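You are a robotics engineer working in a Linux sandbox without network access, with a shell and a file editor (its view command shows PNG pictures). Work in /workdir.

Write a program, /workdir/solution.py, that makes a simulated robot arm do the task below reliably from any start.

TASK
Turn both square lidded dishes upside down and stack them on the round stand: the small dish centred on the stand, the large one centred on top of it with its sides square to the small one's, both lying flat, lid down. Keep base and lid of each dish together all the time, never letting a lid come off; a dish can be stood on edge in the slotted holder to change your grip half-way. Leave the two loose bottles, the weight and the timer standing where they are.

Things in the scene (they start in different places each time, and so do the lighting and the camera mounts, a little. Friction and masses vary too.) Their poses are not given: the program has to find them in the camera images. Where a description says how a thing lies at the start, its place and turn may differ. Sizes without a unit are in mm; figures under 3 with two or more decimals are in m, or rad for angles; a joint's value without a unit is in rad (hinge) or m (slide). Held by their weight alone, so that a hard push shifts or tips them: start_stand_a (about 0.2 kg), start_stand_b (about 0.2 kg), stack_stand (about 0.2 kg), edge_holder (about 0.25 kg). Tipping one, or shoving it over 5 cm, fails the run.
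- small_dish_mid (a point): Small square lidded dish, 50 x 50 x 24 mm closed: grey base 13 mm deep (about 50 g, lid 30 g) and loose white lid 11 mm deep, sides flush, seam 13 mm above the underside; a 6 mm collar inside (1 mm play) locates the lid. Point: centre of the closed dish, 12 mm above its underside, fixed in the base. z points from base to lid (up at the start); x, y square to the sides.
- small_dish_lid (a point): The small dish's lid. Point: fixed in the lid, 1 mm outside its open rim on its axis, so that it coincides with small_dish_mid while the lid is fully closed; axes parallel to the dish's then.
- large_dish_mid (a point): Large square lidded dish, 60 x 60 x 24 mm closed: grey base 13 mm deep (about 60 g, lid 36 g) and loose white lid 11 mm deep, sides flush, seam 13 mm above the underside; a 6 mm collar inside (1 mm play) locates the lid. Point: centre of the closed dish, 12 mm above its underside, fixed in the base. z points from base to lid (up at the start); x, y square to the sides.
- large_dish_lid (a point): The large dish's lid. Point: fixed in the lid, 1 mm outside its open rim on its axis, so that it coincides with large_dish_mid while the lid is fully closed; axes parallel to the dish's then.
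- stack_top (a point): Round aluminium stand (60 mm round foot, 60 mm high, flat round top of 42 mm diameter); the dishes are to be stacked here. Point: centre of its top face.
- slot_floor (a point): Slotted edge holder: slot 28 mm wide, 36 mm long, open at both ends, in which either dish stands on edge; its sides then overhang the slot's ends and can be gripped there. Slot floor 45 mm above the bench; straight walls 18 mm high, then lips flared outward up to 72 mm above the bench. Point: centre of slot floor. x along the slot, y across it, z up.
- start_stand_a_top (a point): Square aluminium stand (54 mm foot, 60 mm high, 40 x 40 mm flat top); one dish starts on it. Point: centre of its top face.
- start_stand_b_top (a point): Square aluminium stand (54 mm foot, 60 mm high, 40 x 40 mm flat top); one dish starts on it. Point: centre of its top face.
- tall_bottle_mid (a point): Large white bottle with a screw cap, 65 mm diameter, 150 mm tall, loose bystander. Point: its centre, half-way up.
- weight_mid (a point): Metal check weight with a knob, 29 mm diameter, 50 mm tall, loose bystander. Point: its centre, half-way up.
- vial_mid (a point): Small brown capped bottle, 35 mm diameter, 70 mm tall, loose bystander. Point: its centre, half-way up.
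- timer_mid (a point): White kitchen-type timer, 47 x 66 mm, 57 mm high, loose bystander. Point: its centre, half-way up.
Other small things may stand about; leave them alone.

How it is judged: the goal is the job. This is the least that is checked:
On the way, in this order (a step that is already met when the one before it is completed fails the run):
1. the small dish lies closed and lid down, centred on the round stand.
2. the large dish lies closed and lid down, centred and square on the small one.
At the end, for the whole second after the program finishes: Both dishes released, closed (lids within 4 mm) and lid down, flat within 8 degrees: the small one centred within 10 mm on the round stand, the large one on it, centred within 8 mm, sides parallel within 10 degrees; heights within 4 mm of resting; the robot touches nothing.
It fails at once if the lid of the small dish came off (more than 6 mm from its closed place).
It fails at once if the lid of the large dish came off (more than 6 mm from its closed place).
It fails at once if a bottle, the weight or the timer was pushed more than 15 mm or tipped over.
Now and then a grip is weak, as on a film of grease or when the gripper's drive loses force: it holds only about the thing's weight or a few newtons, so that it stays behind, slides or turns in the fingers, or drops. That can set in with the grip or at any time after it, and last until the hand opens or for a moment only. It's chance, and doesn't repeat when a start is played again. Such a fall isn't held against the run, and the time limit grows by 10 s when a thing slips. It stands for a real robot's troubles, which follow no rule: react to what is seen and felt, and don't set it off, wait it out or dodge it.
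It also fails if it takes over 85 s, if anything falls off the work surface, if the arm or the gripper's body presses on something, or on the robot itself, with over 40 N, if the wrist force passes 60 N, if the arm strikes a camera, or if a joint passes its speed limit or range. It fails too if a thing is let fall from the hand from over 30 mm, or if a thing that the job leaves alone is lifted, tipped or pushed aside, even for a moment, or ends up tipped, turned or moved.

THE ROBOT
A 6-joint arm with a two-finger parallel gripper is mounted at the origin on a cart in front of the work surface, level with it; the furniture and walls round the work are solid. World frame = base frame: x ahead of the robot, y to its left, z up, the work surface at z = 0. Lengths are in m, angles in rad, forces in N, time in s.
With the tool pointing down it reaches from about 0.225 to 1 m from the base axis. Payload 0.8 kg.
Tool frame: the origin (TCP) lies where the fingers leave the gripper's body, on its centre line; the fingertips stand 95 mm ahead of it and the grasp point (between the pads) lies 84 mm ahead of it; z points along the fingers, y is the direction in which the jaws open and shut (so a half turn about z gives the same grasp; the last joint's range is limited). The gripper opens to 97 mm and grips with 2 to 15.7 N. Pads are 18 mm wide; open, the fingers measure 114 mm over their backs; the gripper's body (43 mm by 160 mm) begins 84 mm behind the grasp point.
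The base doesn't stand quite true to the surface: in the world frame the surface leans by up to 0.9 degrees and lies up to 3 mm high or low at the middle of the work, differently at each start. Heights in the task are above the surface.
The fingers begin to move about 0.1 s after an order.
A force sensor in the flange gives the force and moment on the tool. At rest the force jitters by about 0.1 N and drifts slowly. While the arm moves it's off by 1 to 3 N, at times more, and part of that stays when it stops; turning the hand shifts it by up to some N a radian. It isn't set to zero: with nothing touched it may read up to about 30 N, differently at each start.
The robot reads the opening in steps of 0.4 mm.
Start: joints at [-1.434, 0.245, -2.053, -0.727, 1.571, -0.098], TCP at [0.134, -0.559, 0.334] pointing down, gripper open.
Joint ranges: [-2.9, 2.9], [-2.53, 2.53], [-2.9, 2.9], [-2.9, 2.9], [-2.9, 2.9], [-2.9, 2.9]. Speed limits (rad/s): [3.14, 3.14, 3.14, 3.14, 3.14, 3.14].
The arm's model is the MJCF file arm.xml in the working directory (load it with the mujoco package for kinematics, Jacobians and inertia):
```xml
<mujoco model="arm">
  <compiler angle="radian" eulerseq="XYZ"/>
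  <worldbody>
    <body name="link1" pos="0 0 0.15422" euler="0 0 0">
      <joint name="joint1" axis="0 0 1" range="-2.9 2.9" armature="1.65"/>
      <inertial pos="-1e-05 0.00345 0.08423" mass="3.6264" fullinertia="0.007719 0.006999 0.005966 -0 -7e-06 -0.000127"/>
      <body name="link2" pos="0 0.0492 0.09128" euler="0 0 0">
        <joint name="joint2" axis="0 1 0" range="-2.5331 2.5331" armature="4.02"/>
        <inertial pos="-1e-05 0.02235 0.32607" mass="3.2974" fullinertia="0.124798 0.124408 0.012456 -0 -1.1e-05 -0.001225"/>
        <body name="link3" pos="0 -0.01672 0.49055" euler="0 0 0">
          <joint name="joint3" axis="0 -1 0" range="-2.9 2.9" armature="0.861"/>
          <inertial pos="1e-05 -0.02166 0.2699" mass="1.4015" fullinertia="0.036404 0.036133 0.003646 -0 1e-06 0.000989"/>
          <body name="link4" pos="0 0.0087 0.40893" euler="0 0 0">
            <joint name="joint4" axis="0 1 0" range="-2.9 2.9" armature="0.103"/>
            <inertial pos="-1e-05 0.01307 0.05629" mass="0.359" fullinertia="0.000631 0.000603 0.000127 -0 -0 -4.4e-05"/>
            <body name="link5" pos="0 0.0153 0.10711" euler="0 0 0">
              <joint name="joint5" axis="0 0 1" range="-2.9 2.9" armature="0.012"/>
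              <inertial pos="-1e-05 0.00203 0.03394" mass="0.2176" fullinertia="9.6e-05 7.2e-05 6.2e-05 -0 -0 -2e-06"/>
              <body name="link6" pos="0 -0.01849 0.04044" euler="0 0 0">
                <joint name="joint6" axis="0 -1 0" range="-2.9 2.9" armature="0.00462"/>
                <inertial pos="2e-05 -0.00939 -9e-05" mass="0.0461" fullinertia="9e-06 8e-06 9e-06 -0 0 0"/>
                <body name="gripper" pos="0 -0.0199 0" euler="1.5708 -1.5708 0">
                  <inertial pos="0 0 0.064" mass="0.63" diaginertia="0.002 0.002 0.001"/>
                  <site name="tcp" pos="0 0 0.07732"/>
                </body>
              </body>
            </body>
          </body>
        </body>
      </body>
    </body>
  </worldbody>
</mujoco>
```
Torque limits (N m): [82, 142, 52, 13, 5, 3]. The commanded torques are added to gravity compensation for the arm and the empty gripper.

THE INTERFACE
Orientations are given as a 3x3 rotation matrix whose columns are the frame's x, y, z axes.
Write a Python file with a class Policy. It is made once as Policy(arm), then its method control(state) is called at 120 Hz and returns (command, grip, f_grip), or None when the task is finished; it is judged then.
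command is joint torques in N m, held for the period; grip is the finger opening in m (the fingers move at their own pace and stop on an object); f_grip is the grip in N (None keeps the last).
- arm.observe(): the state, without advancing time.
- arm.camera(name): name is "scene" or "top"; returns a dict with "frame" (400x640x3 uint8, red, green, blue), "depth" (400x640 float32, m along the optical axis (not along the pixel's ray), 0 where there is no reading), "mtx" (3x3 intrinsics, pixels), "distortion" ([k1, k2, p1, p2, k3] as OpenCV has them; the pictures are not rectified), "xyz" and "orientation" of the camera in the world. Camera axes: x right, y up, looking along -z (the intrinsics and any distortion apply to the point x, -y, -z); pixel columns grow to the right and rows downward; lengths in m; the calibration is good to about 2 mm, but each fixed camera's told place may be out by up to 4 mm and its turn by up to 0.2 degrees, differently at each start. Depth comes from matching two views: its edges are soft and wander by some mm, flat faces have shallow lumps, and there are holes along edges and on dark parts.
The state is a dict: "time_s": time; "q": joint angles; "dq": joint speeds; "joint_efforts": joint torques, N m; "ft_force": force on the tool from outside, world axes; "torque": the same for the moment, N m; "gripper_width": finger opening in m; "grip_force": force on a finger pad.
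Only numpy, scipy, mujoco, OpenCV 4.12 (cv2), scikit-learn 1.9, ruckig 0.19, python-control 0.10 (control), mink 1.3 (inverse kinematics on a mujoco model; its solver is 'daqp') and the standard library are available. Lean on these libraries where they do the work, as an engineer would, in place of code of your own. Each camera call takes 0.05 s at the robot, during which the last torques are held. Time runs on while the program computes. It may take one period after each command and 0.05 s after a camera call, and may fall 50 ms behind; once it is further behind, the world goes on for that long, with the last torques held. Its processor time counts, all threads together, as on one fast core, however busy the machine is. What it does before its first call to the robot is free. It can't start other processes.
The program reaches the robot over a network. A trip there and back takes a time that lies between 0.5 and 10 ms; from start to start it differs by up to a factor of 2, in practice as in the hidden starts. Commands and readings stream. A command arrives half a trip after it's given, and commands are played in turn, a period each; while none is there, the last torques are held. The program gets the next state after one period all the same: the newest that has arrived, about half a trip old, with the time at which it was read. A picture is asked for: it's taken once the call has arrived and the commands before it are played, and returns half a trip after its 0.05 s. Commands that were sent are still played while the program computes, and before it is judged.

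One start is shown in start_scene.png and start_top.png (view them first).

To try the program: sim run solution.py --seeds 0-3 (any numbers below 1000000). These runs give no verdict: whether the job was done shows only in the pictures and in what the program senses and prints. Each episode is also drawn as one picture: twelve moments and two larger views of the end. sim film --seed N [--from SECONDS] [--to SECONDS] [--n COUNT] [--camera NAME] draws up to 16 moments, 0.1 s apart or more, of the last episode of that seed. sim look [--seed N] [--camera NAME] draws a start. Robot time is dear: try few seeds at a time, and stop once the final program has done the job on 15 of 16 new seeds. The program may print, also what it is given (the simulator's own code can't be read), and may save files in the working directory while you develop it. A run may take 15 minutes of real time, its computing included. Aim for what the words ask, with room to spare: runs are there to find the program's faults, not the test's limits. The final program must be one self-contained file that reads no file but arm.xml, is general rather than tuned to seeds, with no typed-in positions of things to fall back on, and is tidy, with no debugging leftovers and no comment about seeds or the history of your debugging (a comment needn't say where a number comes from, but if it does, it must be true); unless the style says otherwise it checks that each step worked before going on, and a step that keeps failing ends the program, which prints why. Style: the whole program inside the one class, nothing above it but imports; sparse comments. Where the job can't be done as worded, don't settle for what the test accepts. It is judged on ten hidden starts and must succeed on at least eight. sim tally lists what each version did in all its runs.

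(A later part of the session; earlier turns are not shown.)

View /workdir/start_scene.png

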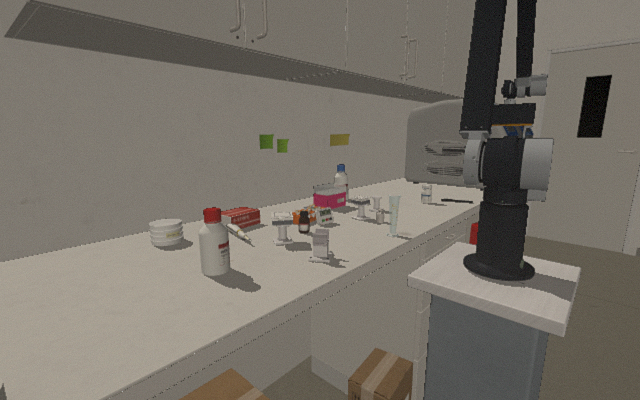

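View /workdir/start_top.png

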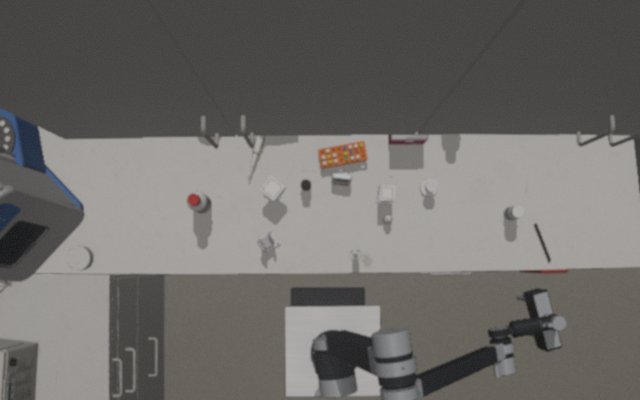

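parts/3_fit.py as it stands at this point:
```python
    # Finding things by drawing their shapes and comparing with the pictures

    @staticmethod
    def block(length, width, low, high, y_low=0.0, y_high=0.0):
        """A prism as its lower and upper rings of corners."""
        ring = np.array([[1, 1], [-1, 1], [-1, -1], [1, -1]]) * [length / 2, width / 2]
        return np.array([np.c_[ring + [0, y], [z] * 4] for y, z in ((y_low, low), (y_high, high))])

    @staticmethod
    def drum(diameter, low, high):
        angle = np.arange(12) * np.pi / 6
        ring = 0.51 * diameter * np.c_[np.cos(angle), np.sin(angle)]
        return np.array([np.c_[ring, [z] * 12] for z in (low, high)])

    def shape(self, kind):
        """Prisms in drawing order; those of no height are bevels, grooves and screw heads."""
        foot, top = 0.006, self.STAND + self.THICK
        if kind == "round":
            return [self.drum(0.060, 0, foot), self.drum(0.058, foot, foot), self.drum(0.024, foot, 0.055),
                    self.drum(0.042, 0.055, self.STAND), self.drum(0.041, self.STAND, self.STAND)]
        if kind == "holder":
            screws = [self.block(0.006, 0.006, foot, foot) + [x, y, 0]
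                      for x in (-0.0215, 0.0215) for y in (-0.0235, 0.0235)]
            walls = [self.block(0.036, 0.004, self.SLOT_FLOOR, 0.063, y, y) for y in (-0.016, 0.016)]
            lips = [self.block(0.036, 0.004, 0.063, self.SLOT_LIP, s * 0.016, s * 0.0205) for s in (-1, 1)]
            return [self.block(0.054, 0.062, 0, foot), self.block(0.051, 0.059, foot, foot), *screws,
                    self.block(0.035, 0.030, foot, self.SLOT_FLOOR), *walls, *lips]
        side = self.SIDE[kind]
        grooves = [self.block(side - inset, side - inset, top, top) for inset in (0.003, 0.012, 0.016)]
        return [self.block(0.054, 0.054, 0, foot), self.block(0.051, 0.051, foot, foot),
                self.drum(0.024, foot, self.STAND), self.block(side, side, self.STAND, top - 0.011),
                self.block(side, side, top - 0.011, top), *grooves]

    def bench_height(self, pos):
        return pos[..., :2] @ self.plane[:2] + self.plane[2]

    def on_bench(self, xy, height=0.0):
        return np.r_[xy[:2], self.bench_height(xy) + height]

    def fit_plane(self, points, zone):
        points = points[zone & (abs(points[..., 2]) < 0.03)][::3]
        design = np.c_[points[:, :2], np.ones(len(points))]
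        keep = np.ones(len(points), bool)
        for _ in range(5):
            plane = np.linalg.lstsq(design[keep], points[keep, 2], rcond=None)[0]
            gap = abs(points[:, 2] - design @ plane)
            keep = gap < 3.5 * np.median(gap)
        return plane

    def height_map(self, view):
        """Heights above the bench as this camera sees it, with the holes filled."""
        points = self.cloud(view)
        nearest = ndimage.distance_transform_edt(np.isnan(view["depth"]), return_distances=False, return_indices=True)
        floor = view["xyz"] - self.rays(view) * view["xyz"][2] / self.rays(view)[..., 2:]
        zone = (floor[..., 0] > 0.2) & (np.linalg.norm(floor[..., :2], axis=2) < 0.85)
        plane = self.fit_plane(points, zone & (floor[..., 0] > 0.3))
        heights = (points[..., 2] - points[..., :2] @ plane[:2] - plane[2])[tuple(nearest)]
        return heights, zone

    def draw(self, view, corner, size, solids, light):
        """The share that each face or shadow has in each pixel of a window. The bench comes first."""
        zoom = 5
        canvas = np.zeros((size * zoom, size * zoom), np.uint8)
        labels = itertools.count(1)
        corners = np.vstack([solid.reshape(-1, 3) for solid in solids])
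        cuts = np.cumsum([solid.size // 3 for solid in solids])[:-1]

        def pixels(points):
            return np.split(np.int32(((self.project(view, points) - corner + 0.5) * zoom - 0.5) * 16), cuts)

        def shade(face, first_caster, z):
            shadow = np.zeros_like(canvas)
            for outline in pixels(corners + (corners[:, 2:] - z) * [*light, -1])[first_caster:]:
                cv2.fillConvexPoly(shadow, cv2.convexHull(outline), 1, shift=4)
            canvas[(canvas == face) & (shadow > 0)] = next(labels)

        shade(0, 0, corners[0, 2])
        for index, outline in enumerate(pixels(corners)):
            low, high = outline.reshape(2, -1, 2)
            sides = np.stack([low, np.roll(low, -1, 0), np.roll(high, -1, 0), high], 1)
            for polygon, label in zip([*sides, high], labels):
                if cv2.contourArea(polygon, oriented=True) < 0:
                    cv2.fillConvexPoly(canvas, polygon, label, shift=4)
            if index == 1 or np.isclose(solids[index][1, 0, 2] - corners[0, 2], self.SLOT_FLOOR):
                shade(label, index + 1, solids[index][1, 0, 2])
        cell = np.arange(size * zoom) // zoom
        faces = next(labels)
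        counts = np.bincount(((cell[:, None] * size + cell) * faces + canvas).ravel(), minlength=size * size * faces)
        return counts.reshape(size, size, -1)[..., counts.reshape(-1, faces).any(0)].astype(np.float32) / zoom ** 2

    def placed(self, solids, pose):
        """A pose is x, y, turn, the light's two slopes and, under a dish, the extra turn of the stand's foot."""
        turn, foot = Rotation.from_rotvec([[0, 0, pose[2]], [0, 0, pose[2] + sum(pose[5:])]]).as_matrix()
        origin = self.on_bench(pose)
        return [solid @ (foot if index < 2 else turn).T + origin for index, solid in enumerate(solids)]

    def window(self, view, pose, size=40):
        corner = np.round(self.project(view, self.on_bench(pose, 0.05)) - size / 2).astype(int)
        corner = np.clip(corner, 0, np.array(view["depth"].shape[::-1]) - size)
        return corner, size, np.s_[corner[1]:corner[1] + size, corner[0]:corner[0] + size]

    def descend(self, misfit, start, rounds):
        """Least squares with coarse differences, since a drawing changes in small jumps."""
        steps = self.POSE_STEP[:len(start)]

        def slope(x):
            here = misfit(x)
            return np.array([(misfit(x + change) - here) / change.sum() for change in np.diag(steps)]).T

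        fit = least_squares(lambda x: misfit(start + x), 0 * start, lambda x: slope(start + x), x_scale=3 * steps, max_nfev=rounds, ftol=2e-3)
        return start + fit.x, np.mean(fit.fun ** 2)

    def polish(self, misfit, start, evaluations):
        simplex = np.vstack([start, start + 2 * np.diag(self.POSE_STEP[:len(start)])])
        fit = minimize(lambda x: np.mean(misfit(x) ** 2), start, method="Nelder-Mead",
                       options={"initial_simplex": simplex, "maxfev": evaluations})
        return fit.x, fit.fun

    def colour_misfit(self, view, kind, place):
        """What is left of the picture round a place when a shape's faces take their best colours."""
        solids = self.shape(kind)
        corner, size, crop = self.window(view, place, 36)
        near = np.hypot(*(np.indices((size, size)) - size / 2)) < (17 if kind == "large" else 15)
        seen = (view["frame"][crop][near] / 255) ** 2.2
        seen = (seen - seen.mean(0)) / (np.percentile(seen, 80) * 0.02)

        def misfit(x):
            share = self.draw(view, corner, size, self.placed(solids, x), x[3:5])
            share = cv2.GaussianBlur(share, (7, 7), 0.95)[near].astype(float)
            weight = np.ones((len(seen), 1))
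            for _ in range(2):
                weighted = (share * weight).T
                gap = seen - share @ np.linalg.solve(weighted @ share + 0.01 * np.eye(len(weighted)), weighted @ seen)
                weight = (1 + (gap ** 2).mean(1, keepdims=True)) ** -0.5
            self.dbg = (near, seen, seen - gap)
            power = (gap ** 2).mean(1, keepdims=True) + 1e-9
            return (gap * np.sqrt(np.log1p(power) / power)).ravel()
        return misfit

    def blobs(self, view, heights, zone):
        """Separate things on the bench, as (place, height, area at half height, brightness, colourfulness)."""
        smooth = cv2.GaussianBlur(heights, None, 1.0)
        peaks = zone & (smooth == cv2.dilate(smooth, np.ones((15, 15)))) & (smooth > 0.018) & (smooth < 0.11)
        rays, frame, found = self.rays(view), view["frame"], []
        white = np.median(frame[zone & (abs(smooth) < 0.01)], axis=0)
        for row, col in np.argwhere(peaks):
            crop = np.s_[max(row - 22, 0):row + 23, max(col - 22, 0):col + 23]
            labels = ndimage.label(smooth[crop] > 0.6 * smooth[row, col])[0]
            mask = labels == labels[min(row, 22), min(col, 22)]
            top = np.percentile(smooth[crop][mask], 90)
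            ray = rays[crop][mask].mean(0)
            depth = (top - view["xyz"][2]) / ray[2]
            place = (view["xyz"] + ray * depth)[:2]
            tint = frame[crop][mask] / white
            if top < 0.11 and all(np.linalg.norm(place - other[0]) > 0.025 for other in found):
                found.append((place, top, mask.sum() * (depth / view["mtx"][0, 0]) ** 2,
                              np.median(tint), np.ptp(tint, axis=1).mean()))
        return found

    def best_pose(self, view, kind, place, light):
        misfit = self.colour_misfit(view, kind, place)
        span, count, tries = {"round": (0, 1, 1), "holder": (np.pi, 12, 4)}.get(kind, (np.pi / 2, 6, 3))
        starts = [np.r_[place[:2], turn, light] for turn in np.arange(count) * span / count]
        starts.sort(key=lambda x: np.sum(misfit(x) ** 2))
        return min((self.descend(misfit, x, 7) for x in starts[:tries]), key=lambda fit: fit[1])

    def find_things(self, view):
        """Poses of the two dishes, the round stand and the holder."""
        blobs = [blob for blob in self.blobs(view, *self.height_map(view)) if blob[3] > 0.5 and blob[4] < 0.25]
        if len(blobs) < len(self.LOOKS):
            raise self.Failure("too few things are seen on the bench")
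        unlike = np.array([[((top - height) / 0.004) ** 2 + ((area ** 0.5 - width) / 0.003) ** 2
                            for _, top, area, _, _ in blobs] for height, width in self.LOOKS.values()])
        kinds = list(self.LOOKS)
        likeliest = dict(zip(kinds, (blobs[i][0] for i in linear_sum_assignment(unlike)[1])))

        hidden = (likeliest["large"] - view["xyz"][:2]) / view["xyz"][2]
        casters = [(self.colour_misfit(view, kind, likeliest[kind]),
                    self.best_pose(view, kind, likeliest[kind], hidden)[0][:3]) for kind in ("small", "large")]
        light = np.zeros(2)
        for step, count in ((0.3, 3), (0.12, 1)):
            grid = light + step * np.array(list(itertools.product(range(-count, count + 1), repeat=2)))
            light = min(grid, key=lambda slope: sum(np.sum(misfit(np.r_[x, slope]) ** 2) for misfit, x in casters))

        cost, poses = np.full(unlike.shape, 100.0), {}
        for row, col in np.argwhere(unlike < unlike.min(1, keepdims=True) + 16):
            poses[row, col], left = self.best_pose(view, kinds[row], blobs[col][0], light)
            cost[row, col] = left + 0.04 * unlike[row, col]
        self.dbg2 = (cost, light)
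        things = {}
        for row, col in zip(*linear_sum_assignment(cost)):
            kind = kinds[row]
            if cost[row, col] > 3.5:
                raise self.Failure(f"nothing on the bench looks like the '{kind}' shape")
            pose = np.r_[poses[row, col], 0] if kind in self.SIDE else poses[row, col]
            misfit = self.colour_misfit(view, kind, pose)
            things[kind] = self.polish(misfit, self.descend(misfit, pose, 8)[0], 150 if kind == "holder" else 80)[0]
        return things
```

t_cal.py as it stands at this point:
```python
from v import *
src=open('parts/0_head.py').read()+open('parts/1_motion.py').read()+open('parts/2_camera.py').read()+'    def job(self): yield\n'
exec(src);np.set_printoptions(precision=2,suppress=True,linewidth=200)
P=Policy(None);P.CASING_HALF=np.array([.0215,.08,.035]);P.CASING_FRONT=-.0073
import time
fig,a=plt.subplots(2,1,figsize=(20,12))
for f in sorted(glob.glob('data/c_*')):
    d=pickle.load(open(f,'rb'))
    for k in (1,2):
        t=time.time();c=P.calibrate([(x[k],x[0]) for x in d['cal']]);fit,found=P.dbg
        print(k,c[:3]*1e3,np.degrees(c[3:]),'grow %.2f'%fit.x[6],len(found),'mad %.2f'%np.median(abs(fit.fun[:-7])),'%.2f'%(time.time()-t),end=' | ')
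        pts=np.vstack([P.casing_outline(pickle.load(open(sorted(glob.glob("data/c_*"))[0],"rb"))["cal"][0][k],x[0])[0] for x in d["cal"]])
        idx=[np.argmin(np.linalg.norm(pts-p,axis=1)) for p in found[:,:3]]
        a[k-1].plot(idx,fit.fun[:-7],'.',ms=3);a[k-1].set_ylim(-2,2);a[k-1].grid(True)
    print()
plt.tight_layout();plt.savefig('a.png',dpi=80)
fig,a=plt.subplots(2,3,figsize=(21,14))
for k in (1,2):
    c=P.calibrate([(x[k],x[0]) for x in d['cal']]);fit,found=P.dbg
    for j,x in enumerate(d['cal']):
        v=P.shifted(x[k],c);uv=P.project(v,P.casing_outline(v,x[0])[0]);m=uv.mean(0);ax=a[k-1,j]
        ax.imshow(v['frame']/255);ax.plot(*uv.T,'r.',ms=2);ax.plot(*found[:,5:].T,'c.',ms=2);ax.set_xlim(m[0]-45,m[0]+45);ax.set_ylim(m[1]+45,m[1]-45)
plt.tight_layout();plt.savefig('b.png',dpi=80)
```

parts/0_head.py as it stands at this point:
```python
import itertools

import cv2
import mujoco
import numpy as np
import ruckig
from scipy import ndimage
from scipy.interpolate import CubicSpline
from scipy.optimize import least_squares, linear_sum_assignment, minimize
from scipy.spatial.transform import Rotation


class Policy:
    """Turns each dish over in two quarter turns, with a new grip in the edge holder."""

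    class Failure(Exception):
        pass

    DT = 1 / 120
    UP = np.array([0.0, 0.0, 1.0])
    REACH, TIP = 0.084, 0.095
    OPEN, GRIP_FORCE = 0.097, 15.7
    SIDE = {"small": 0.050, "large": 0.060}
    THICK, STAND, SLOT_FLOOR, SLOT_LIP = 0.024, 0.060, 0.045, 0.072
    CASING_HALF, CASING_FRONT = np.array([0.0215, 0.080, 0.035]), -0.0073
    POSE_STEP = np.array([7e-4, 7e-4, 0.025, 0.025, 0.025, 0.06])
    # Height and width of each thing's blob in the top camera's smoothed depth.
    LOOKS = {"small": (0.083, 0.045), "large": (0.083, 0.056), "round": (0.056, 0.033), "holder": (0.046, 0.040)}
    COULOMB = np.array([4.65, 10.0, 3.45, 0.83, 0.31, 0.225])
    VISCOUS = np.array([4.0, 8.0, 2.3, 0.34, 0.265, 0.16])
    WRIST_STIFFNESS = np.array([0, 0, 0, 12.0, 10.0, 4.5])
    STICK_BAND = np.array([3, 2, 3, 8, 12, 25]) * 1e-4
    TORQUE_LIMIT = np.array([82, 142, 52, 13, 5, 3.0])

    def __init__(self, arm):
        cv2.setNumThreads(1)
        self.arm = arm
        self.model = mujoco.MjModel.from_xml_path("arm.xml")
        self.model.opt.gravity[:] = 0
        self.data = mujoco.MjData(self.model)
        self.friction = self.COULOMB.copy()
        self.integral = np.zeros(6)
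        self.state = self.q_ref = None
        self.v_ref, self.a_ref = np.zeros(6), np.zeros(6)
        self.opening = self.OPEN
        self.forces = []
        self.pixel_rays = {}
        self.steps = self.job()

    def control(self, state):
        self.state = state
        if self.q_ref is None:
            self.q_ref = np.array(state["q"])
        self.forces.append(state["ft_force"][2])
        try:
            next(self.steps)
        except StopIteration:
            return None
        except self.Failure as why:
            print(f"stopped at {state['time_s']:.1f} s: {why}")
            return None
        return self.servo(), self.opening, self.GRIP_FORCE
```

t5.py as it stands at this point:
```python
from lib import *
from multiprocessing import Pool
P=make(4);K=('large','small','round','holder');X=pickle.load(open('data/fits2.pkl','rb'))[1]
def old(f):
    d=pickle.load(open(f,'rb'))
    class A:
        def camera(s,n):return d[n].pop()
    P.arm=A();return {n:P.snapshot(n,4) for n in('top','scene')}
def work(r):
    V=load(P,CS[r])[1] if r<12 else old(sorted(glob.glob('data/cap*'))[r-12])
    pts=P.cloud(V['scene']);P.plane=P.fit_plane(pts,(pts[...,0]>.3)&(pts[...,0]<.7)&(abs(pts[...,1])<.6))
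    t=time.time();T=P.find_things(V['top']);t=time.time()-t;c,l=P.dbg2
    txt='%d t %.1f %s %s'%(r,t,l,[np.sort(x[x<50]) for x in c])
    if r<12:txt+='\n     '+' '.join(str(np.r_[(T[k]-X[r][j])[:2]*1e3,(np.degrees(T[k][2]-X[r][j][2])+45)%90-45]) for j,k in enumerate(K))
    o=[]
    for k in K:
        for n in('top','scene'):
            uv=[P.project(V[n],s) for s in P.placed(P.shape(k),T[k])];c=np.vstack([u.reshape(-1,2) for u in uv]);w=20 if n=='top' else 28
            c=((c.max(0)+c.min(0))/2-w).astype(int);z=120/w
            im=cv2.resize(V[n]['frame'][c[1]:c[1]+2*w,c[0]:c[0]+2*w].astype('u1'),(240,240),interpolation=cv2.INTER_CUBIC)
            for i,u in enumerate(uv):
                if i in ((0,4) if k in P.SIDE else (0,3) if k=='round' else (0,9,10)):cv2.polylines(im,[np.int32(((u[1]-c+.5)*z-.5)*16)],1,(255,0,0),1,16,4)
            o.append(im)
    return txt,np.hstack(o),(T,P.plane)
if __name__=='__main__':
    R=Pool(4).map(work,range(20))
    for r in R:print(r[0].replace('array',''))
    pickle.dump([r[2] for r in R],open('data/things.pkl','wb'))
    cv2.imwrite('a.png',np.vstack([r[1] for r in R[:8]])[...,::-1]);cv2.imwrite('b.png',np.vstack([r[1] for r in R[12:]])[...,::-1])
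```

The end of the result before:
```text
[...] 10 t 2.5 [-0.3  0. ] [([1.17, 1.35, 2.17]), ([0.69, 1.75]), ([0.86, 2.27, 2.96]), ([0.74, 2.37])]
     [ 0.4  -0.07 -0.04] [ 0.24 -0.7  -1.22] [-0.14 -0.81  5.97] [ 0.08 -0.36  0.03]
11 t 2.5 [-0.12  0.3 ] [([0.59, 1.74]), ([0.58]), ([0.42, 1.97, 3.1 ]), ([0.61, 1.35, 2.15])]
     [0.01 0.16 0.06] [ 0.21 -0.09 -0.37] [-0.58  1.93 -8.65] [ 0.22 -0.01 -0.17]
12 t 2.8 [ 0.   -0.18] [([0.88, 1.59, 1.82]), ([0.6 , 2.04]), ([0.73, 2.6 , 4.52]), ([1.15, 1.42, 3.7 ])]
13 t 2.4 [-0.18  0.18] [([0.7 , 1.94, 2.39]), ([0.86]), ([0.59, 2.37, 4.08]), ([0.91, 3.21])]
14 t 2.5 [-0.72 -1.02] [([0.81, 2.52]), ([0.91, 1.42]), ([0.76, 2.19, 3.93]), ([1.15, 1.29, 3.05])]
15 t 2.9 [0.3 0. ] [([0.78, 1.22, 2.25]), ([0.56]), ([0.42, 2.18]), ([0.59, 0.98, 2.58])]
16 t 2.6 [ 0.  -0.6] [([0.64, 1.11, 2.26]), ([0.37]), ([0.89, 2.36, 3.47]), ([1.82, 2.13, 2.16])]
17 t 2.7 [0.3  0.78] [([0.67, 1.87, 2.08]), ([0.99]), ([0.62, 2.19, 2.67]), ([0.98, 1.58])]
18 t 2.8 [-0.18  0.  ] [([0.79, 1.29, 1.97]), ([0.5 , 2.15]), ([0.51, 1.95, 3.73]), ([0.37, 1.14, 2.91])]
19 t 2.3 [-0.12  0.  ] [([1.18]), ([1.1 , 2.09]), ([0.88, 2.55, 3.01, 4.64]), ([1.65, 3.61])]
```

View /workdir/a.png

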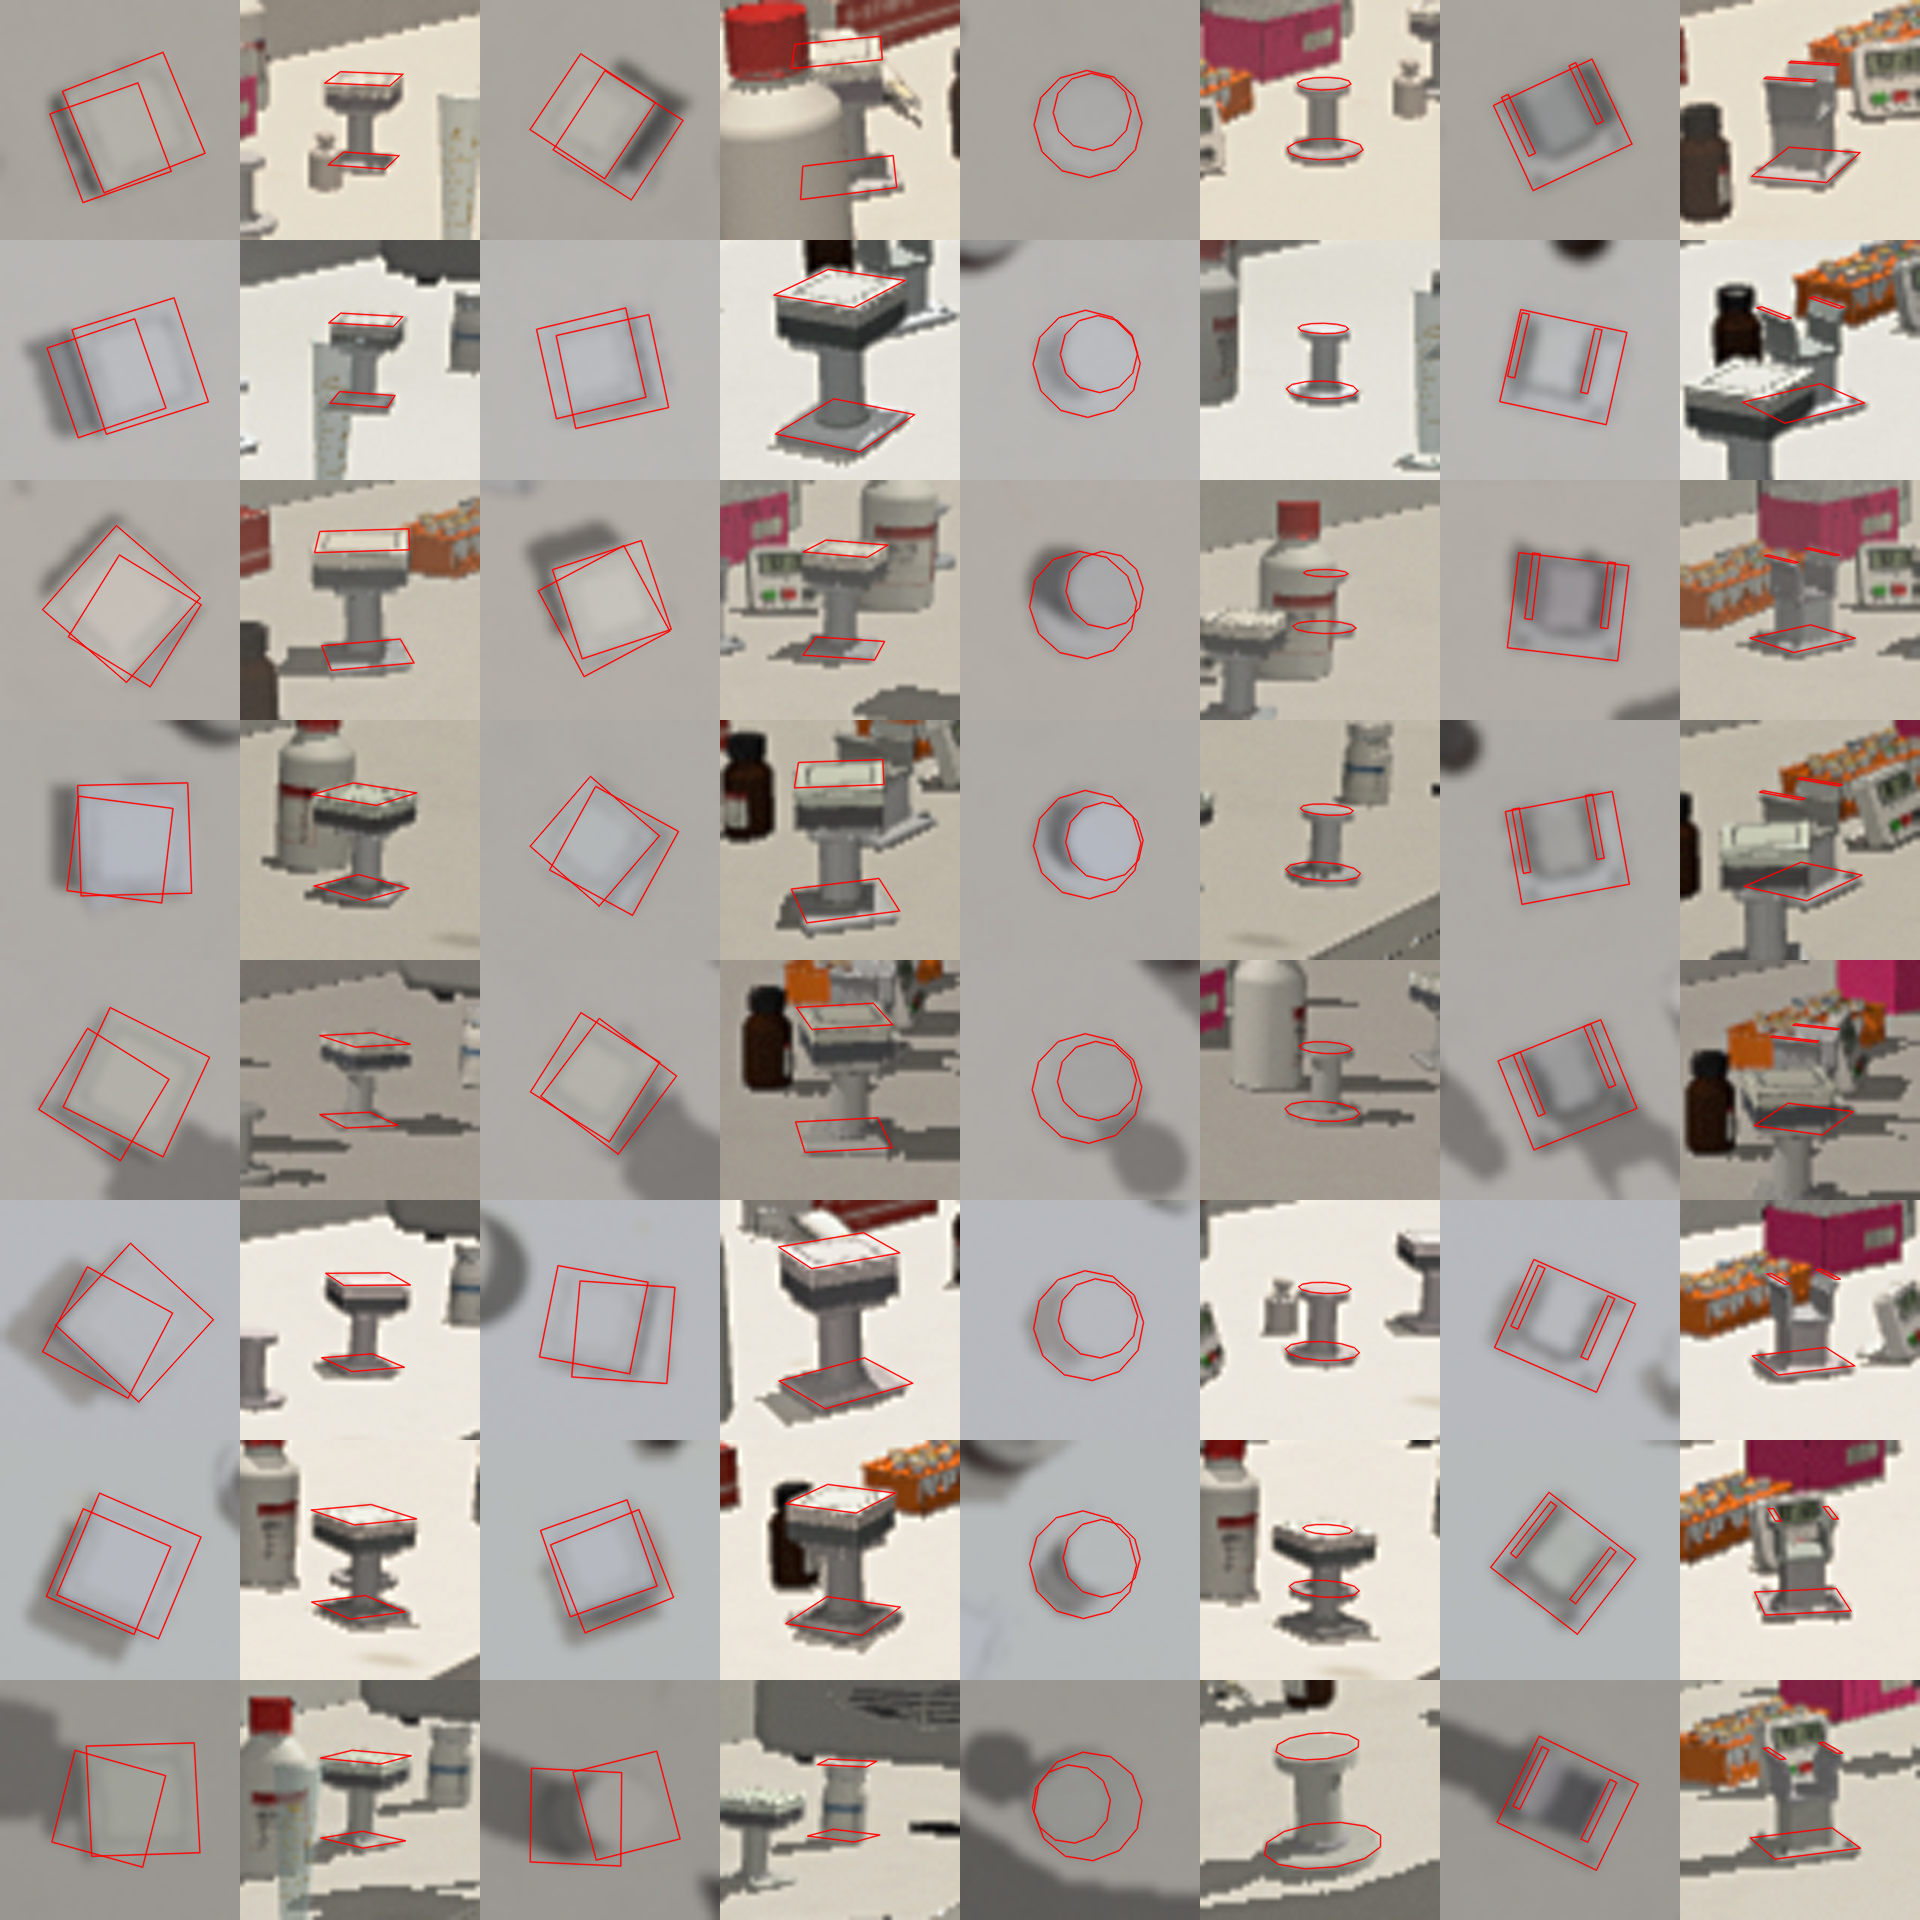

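```bash
cd /workdir; python - <<'E'
s=open('parts/3_fit.py').read()
a=s.index("    def blobs")
s=s[:a]+'''    def blobs(self, view, heights, zone, tint):
        """Pale things on the bench, as their places and their blobs' height, width and oblongness."""
        peaks = zone & (heights == cv2.dilate(heights, np.ones((15, 15)))) & (heights > 0.015) & (heights < 0.11)
        rays, places, looks = self.rays(view), [], []
        for row, col in np.argwhere(peaks):
            crop = np.s_[max(row - 22, 0):row + 23, max(col - 22, 0):col + 23]
            labels = ndimage.label(heights[crop] > 0.6 * heights[row, col])[0]
            mask = labels == labels[min(row, 22), min(col, 22)]
            top = np.percentile(heights[crop][mask], 90)
            ray = rays[crop][mask].mean(0)
            depth = (top - view["xyz"][2]) / ray[2]
            place = (view["xyz"] + ray * depth)[:2]
            pale = np.median(tint[crop][mask]) > 0.5 and np.ptp(tint[crop][mask], axis=1).mean() < 0.25
            if pale and mask.sum() > 20 and all(np.linalg.norm(place - other) > 0.025 for other in places):
                narrow, wide = np.linalg.eigvalsh(np.cov(np.nonzero(mask)))
                places.append(place)
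                looks.append((top, mask.sum() ** 0.5 * depth / view["mtx"][0, 0], (wide / narrow) ** 0.5))
        return np.array(places), np.array(looks)

    def find_light(self, view, heights, zone, tint):
        """How far a shadow falls, in x and y, per unit of height."""
        peak = cv2.dilate(heights, np.ones((7, 7)))
        tops = zone & (heights > np.maximum(0.04, 0.8 * peak)) & (peak < 0.17)
        rays, rise = self.rays(view)[tops][::3], heights[tops][::3, None]
        points = view["xyz"] + rays * (rise - view["xyz"][2]) / rays[:, 2:]
        darkness = np.clip((0.96 - tint.mean(2)) / 0.04, -1, 1) * (heights < 0.02)

        def score(slope):
            cols, rows = self.project(view, points + rise * [*slope, -1]).T
            return ndimage.map_coordinates(darkness, [rows, cols], order=0).sum()
        return np.array(max(itertools.product(np.arange(-1.1, 1.11, 0.08), repeat=2), key=score))

    def best_pose(self, view, kind, place, light):
        """The shape's best pose near a place, and how badly its own faces match there."""
        misfit = self.colour_misfit(view, kind, place)
        span, count, tries = {"round": (0, 1, 1), "holder": (np.pi, 12, 4)}.get(kind, (np.pi / 2, 6, 3))
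        starts = [np.r_[place, turn, light] for turn in np.arange(count) * span / count]
        starts.sort(key=lambda x: np.sum(misfit(x) ** 2))
        pose = min((self.descend(misfit, x, 7) for x in starts[:tries]), key=lambda fit: fit[1])[0]
        return pose, np.mean(self.colour_misfit(view, kind, pose, 0.7)(pose) ** 2)

    def find_things(self, view):
        """Poses of the two dishes, the round stand and the holder."""
        heights, zone = self.height_map(view)
        tint = view["frame"] / np.median(view["frame"][zone & (abs(heights) < 0.01)], axis=0)
        places, looks = self.blobs(view, heights, zone, tint)
        if len(places) < len(self.LOOKS):
            raise self.Failure("too few things are seen on the bench")
        light = self.find_light(view, heights, zone, tint)
        kinds = list(self.LOOKS)
        unlike = np.array([(((looks - look) / self.LOOKS_SPREAD) ** 2).sum(1) for look in self.LOOKS.values()])
        cost, poses = np.full(unlike.shape, 100.0), {}
        for row, col in np.argwhere(unlike < unlike.min(1, keepdims=True) + 14):
            poses[row, col], left = self.best_pose(view, kinds[row], places[col], light)
            cost[row, col] = left + 0.08 * unlike[row, col]
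        self.dbg2 = (cost, light, looks, unlike)
        things = {}
        for row, col in zip(*linear_sum_assignment(cost)):
            kind = kinds[row]
            if cost[row, col] > 4.5:
                raise self.Failure(f"nothing on the bench looks like the '{kind}' shape")
            pose = np.r_[poses[row, col], 0] if kind in self.SIDE else poses[row, col]
            misfit = self.colour_misfit(view, kind, pose, 0.9)
            things[kind] = self.polish(misfit, self.descend(misfit, pose, 8)[0], 150 if kind == "holder" else 80)[0]
        return things

'''
s=s.replace("def colour_misfit(self, view, kind, place):","def colour_misfit(self, view, kind, place, extent=1.0):").replace('< (17 if kind == "large" else 15)','< extent * (17 if kind == "large" else 15)')
s=s.replace("return heights, zone","return cv2.GaussianBlur(heights, None, 1.0), zone")
open('parts/3_fit.py','w').write(s)
s=open('parts/0_head.py').read()
a=s.index("    # Height and width");b=s.index("    COULOMB =")
s=s[:a]+"""    # Height, width and oblongness of each thing's blob in the top camera's depth.
    LOOKS = {"small": (0.083, 0.045, 1.15), "large": (0.083, 0.056, 1.1),
             "round": (0.056, 0.033, 1.2), "holder": (0.046, 0.040, 1.25)}
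    LOOKS_SPREAD = np.array([0.004, 0.0025, 0.22])
"""+s[b:]
open('parts/0_head.py','w').write(s)
E
sed -i "s/c,l=P.dbg2/c,l,lk,un=P.dbg2/; s/\[np.sort(x\[x<50\]) for x in c\])/[np.sort(x[x<50]) for x in c])+' H'+str([lk[i]*[1e3,1e3,1] for i in np.argsort(c[3])[:2]])/" t5.py; OMP_NUM_THREADS=1 python t5.py
```

View /workdir/b.png

```text
0 t 1.9 [ 0.26 -0.14] [([1.13, 3.99]), ([0.86]), ([0.57, 4.93]), ([1.25, 1.98, 4.15])] H[([48.72, 45.5 ,  1.26]), ([52.93, 31.14,  1.21])]
     [ 0.61  0.13 -1.67] [ -2.08   2.35 -10.82] [ 0.5   0.09 -2.5 ] [-0.69  1.03  1.86]
1 t 2.0 [-0.06  0.18] [([0.52, 3.48]), ([0.63]), ([0.5 , 3.54]), ([1.89, 1.95, 3.93])] H[([47.44, 38.43,  1.35]), ([55.1 , 32.53,  1.38])]
     [ 0.18 -0.23 -0.22] [ 0.63  0.17 -0.16] [ 1.64 -0.17 -0.1 ] [-0.11 -0.69 -0.01]
2 t 2.1 [0.34 0.18] [([0.98, 1.89, 3.9 ]), ([0.71]), ([0.46]), ([2.31, 2.42])] H[([46.78, 42.76,  1.65]), ([57.06, 32.36,  1.17])]
     [-0.57 -0.18  0.27] [ 0.16 -0.08  0.58] [-0.22 -0.06  0.48] [ 0.42  1.34 -0.72]
3 t 1.8 [0.18 0.18] [([0.8 , 2.09, 3.2 ]), ([0.95]), ([1.  , 2.81]), ([1.12, 2.12])] H[([49.14, 36.93,  1.34]), ([54.13, 33.11,  1.44])]
     [-0.24  0.48  0.49] [-0.41 -0.38 -0.51] [-0.07  0.41  3.55] [0.   0.07 0.61]
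4 t 1.9 [-0.7 -0.7] [([0.85, 3.71]), ([0.68]), ([0.51, 3.76]), ([0.84, 2.18])] H[([44.86, 37.46,  1.53]), ([56.84, 33.93,  1.17])]
     [ 0.05 -0.26  0.13] [0.19 0.29 1.38] [-0.23  0.41  1.02] [-0.47  0.5  -0.91]
5 t 1.8 [-0.06  0.34] [([0.98]), ([1.2]), ([0.51]), ([2.15, 2.24, 3.57])] H[([53.38, 30.49,  1.16]), ([46.02, 39.05,  2.22])]
     [-0.11  0.04 -0.14] [-0.03  0.57  0.42] [ 0.2   0.4  -3.51] [-0.23  0.31  0.24]
6 t 1.8 [-0.22  0.18] [([0.7 , 2.25]), ([0.42]), ([1.49]), ([1.24, 1.33])] H[([54.39, 38.72,  1.38]), ([45.94, 41.07,  1.73])]
     [0.18 0.06 0.34] [-0.44 -0.37 -0.01] [-1.04 -1.76 -3.47] [-0.48  0.3   0.05]
7 t 2.1 [0.34 0.66] [([1.6 , 1.83, 3.06]), ([0.95, 3.78]), ([0.7]), ([1.  , 2.33, 3.29])] H[([42.25, 37.25,  1.42]), ([57.61, 33.63,  1.02])]
     [ 0.21  1.84 -0.41] [ 0.32 -0.65  1.78] [ 0.12 -0.16  3.05] [-0.13  0.19 -0.2 ]
8 t 1.8 [-0.3  -0.06] [([0.62, 3.76]), ([1.37]), ([0.57]), ([1.05, 2.17, 3.11])] H[([46.34, 42.54,  1.53]), ([55.68, 33.02,  1.15])]
     [-0.16  0.14 -0.23] [-0.03 -0.31  0.46] [ 0.47 -0.52  6.84] [ 0.26  0.88 -0.3 ]
9 t 1.4 [0.18 0.34] [([1.08]), ([0.37]), ([0.91]), ([0.87, 3.75])] H[([42.41, 38.59,  1.52]), ([46.23, 41.94,  2.06])]
     [-0.02  0.4  -0.16] [1.06 0.01 2.86] [-0.62  0.7   2.12] [-0.06  0.17  0.4 ]
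10 t 1.7 [-0.3  -0.14] [([1.63, 1.78, 3.33]), ([0.92, 3.09]), ([1.37, 3.76]), ([1.13])] H[([43.37, 38.81,  1.19]), ([47.23, 38.21,  2.61])]
     [-0.24  0.25 -0.8 ] [ 0.29  0.25 -0.26] [ 0.16 -0.81  0.98] [-0.12 -0.03 -1.01]
11 t 1.9 [-0.22  0.26] [([0.73, 2.43]), ([0.49]), ([0.64]), ([1.03, 2.25, 4.05])] H[([44.17, 37.28,  1.61]), ([54.87, 31.59,  1.31])]
     [-0.09 -0.07 -0.02] [-0.45  0.11 -1.01] [-0.71  2.58 -4.65] [ 0.08  0.11 -0.34]
12 t 1.9 [-0.06 -0.3 ] [([0.79, 3.2 ]), ([0.7]), ([0.75]), ([1.77, 2.33, 4.32])] H[([48.61, 40.08,  1.74]), ([51.44, 30.1 ,  1.03])]
13 t 1.4 [-0.3   0.18] [([0.93, 3.5 ]), ([1.09]), ([0.98, 3.87]), ([1.72])] H[([50.61, 41.31,  1.09]), ([45.33, 38.84,  2.49])]
14 t 1.8 [ 0.1  -0.14] [([1.2]), ([1.07]), ([1.24, 3.53, 4.77]), ([1.69, 2.67, 3.93])] H[([44.17, 34.73,  1.49]), ([53.73, 30.4 ,  1.29])]
15 t 1.9 [-0.14  0.1 ] [([0.94, 1.55, 3.59]), ([0.83]), ([0.68, 3.55]), ([0.89])] H[([45.98, 38.78,  1.18]), ([42.13, 41.78,  2.32])]
16 t 1.8 [ 0.02 -0.62] [([0.81, 1.66, 3.61]), ([0.49]), ([0.94, 3.87]), ([1.55])] H[([53.78, 37.55,  1.08]), ([84.92, 42.99,  1.17])]
17 t 1.9 [0.1  0.26] [([0.74, 3.24]), ([1.02]), ([0.93, 3.46]), ([1.53, 3.28])] H[([47.96, 37.11,  1.4 ]), ([48.56, 39.27,  1.87])]
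18 t 2.0 [-0.3  -0.06] [([0.85, 1.45, 3.11]), ([0.72]), ([0.58, 3.24]), ([0.48, 3.81])] H[([48.71, 39.33,  1.27]), ([47.95, 39.75,  2.03])]
19 t 1.7 [0.1  0.18] [([1.6]), ([1.59, 3.9 ]), ([1.71]), ([2.43, 4.78])] H[([51.39, 45.07,  1.56]), ([44.65, 40.9 ,  2.26])]
```

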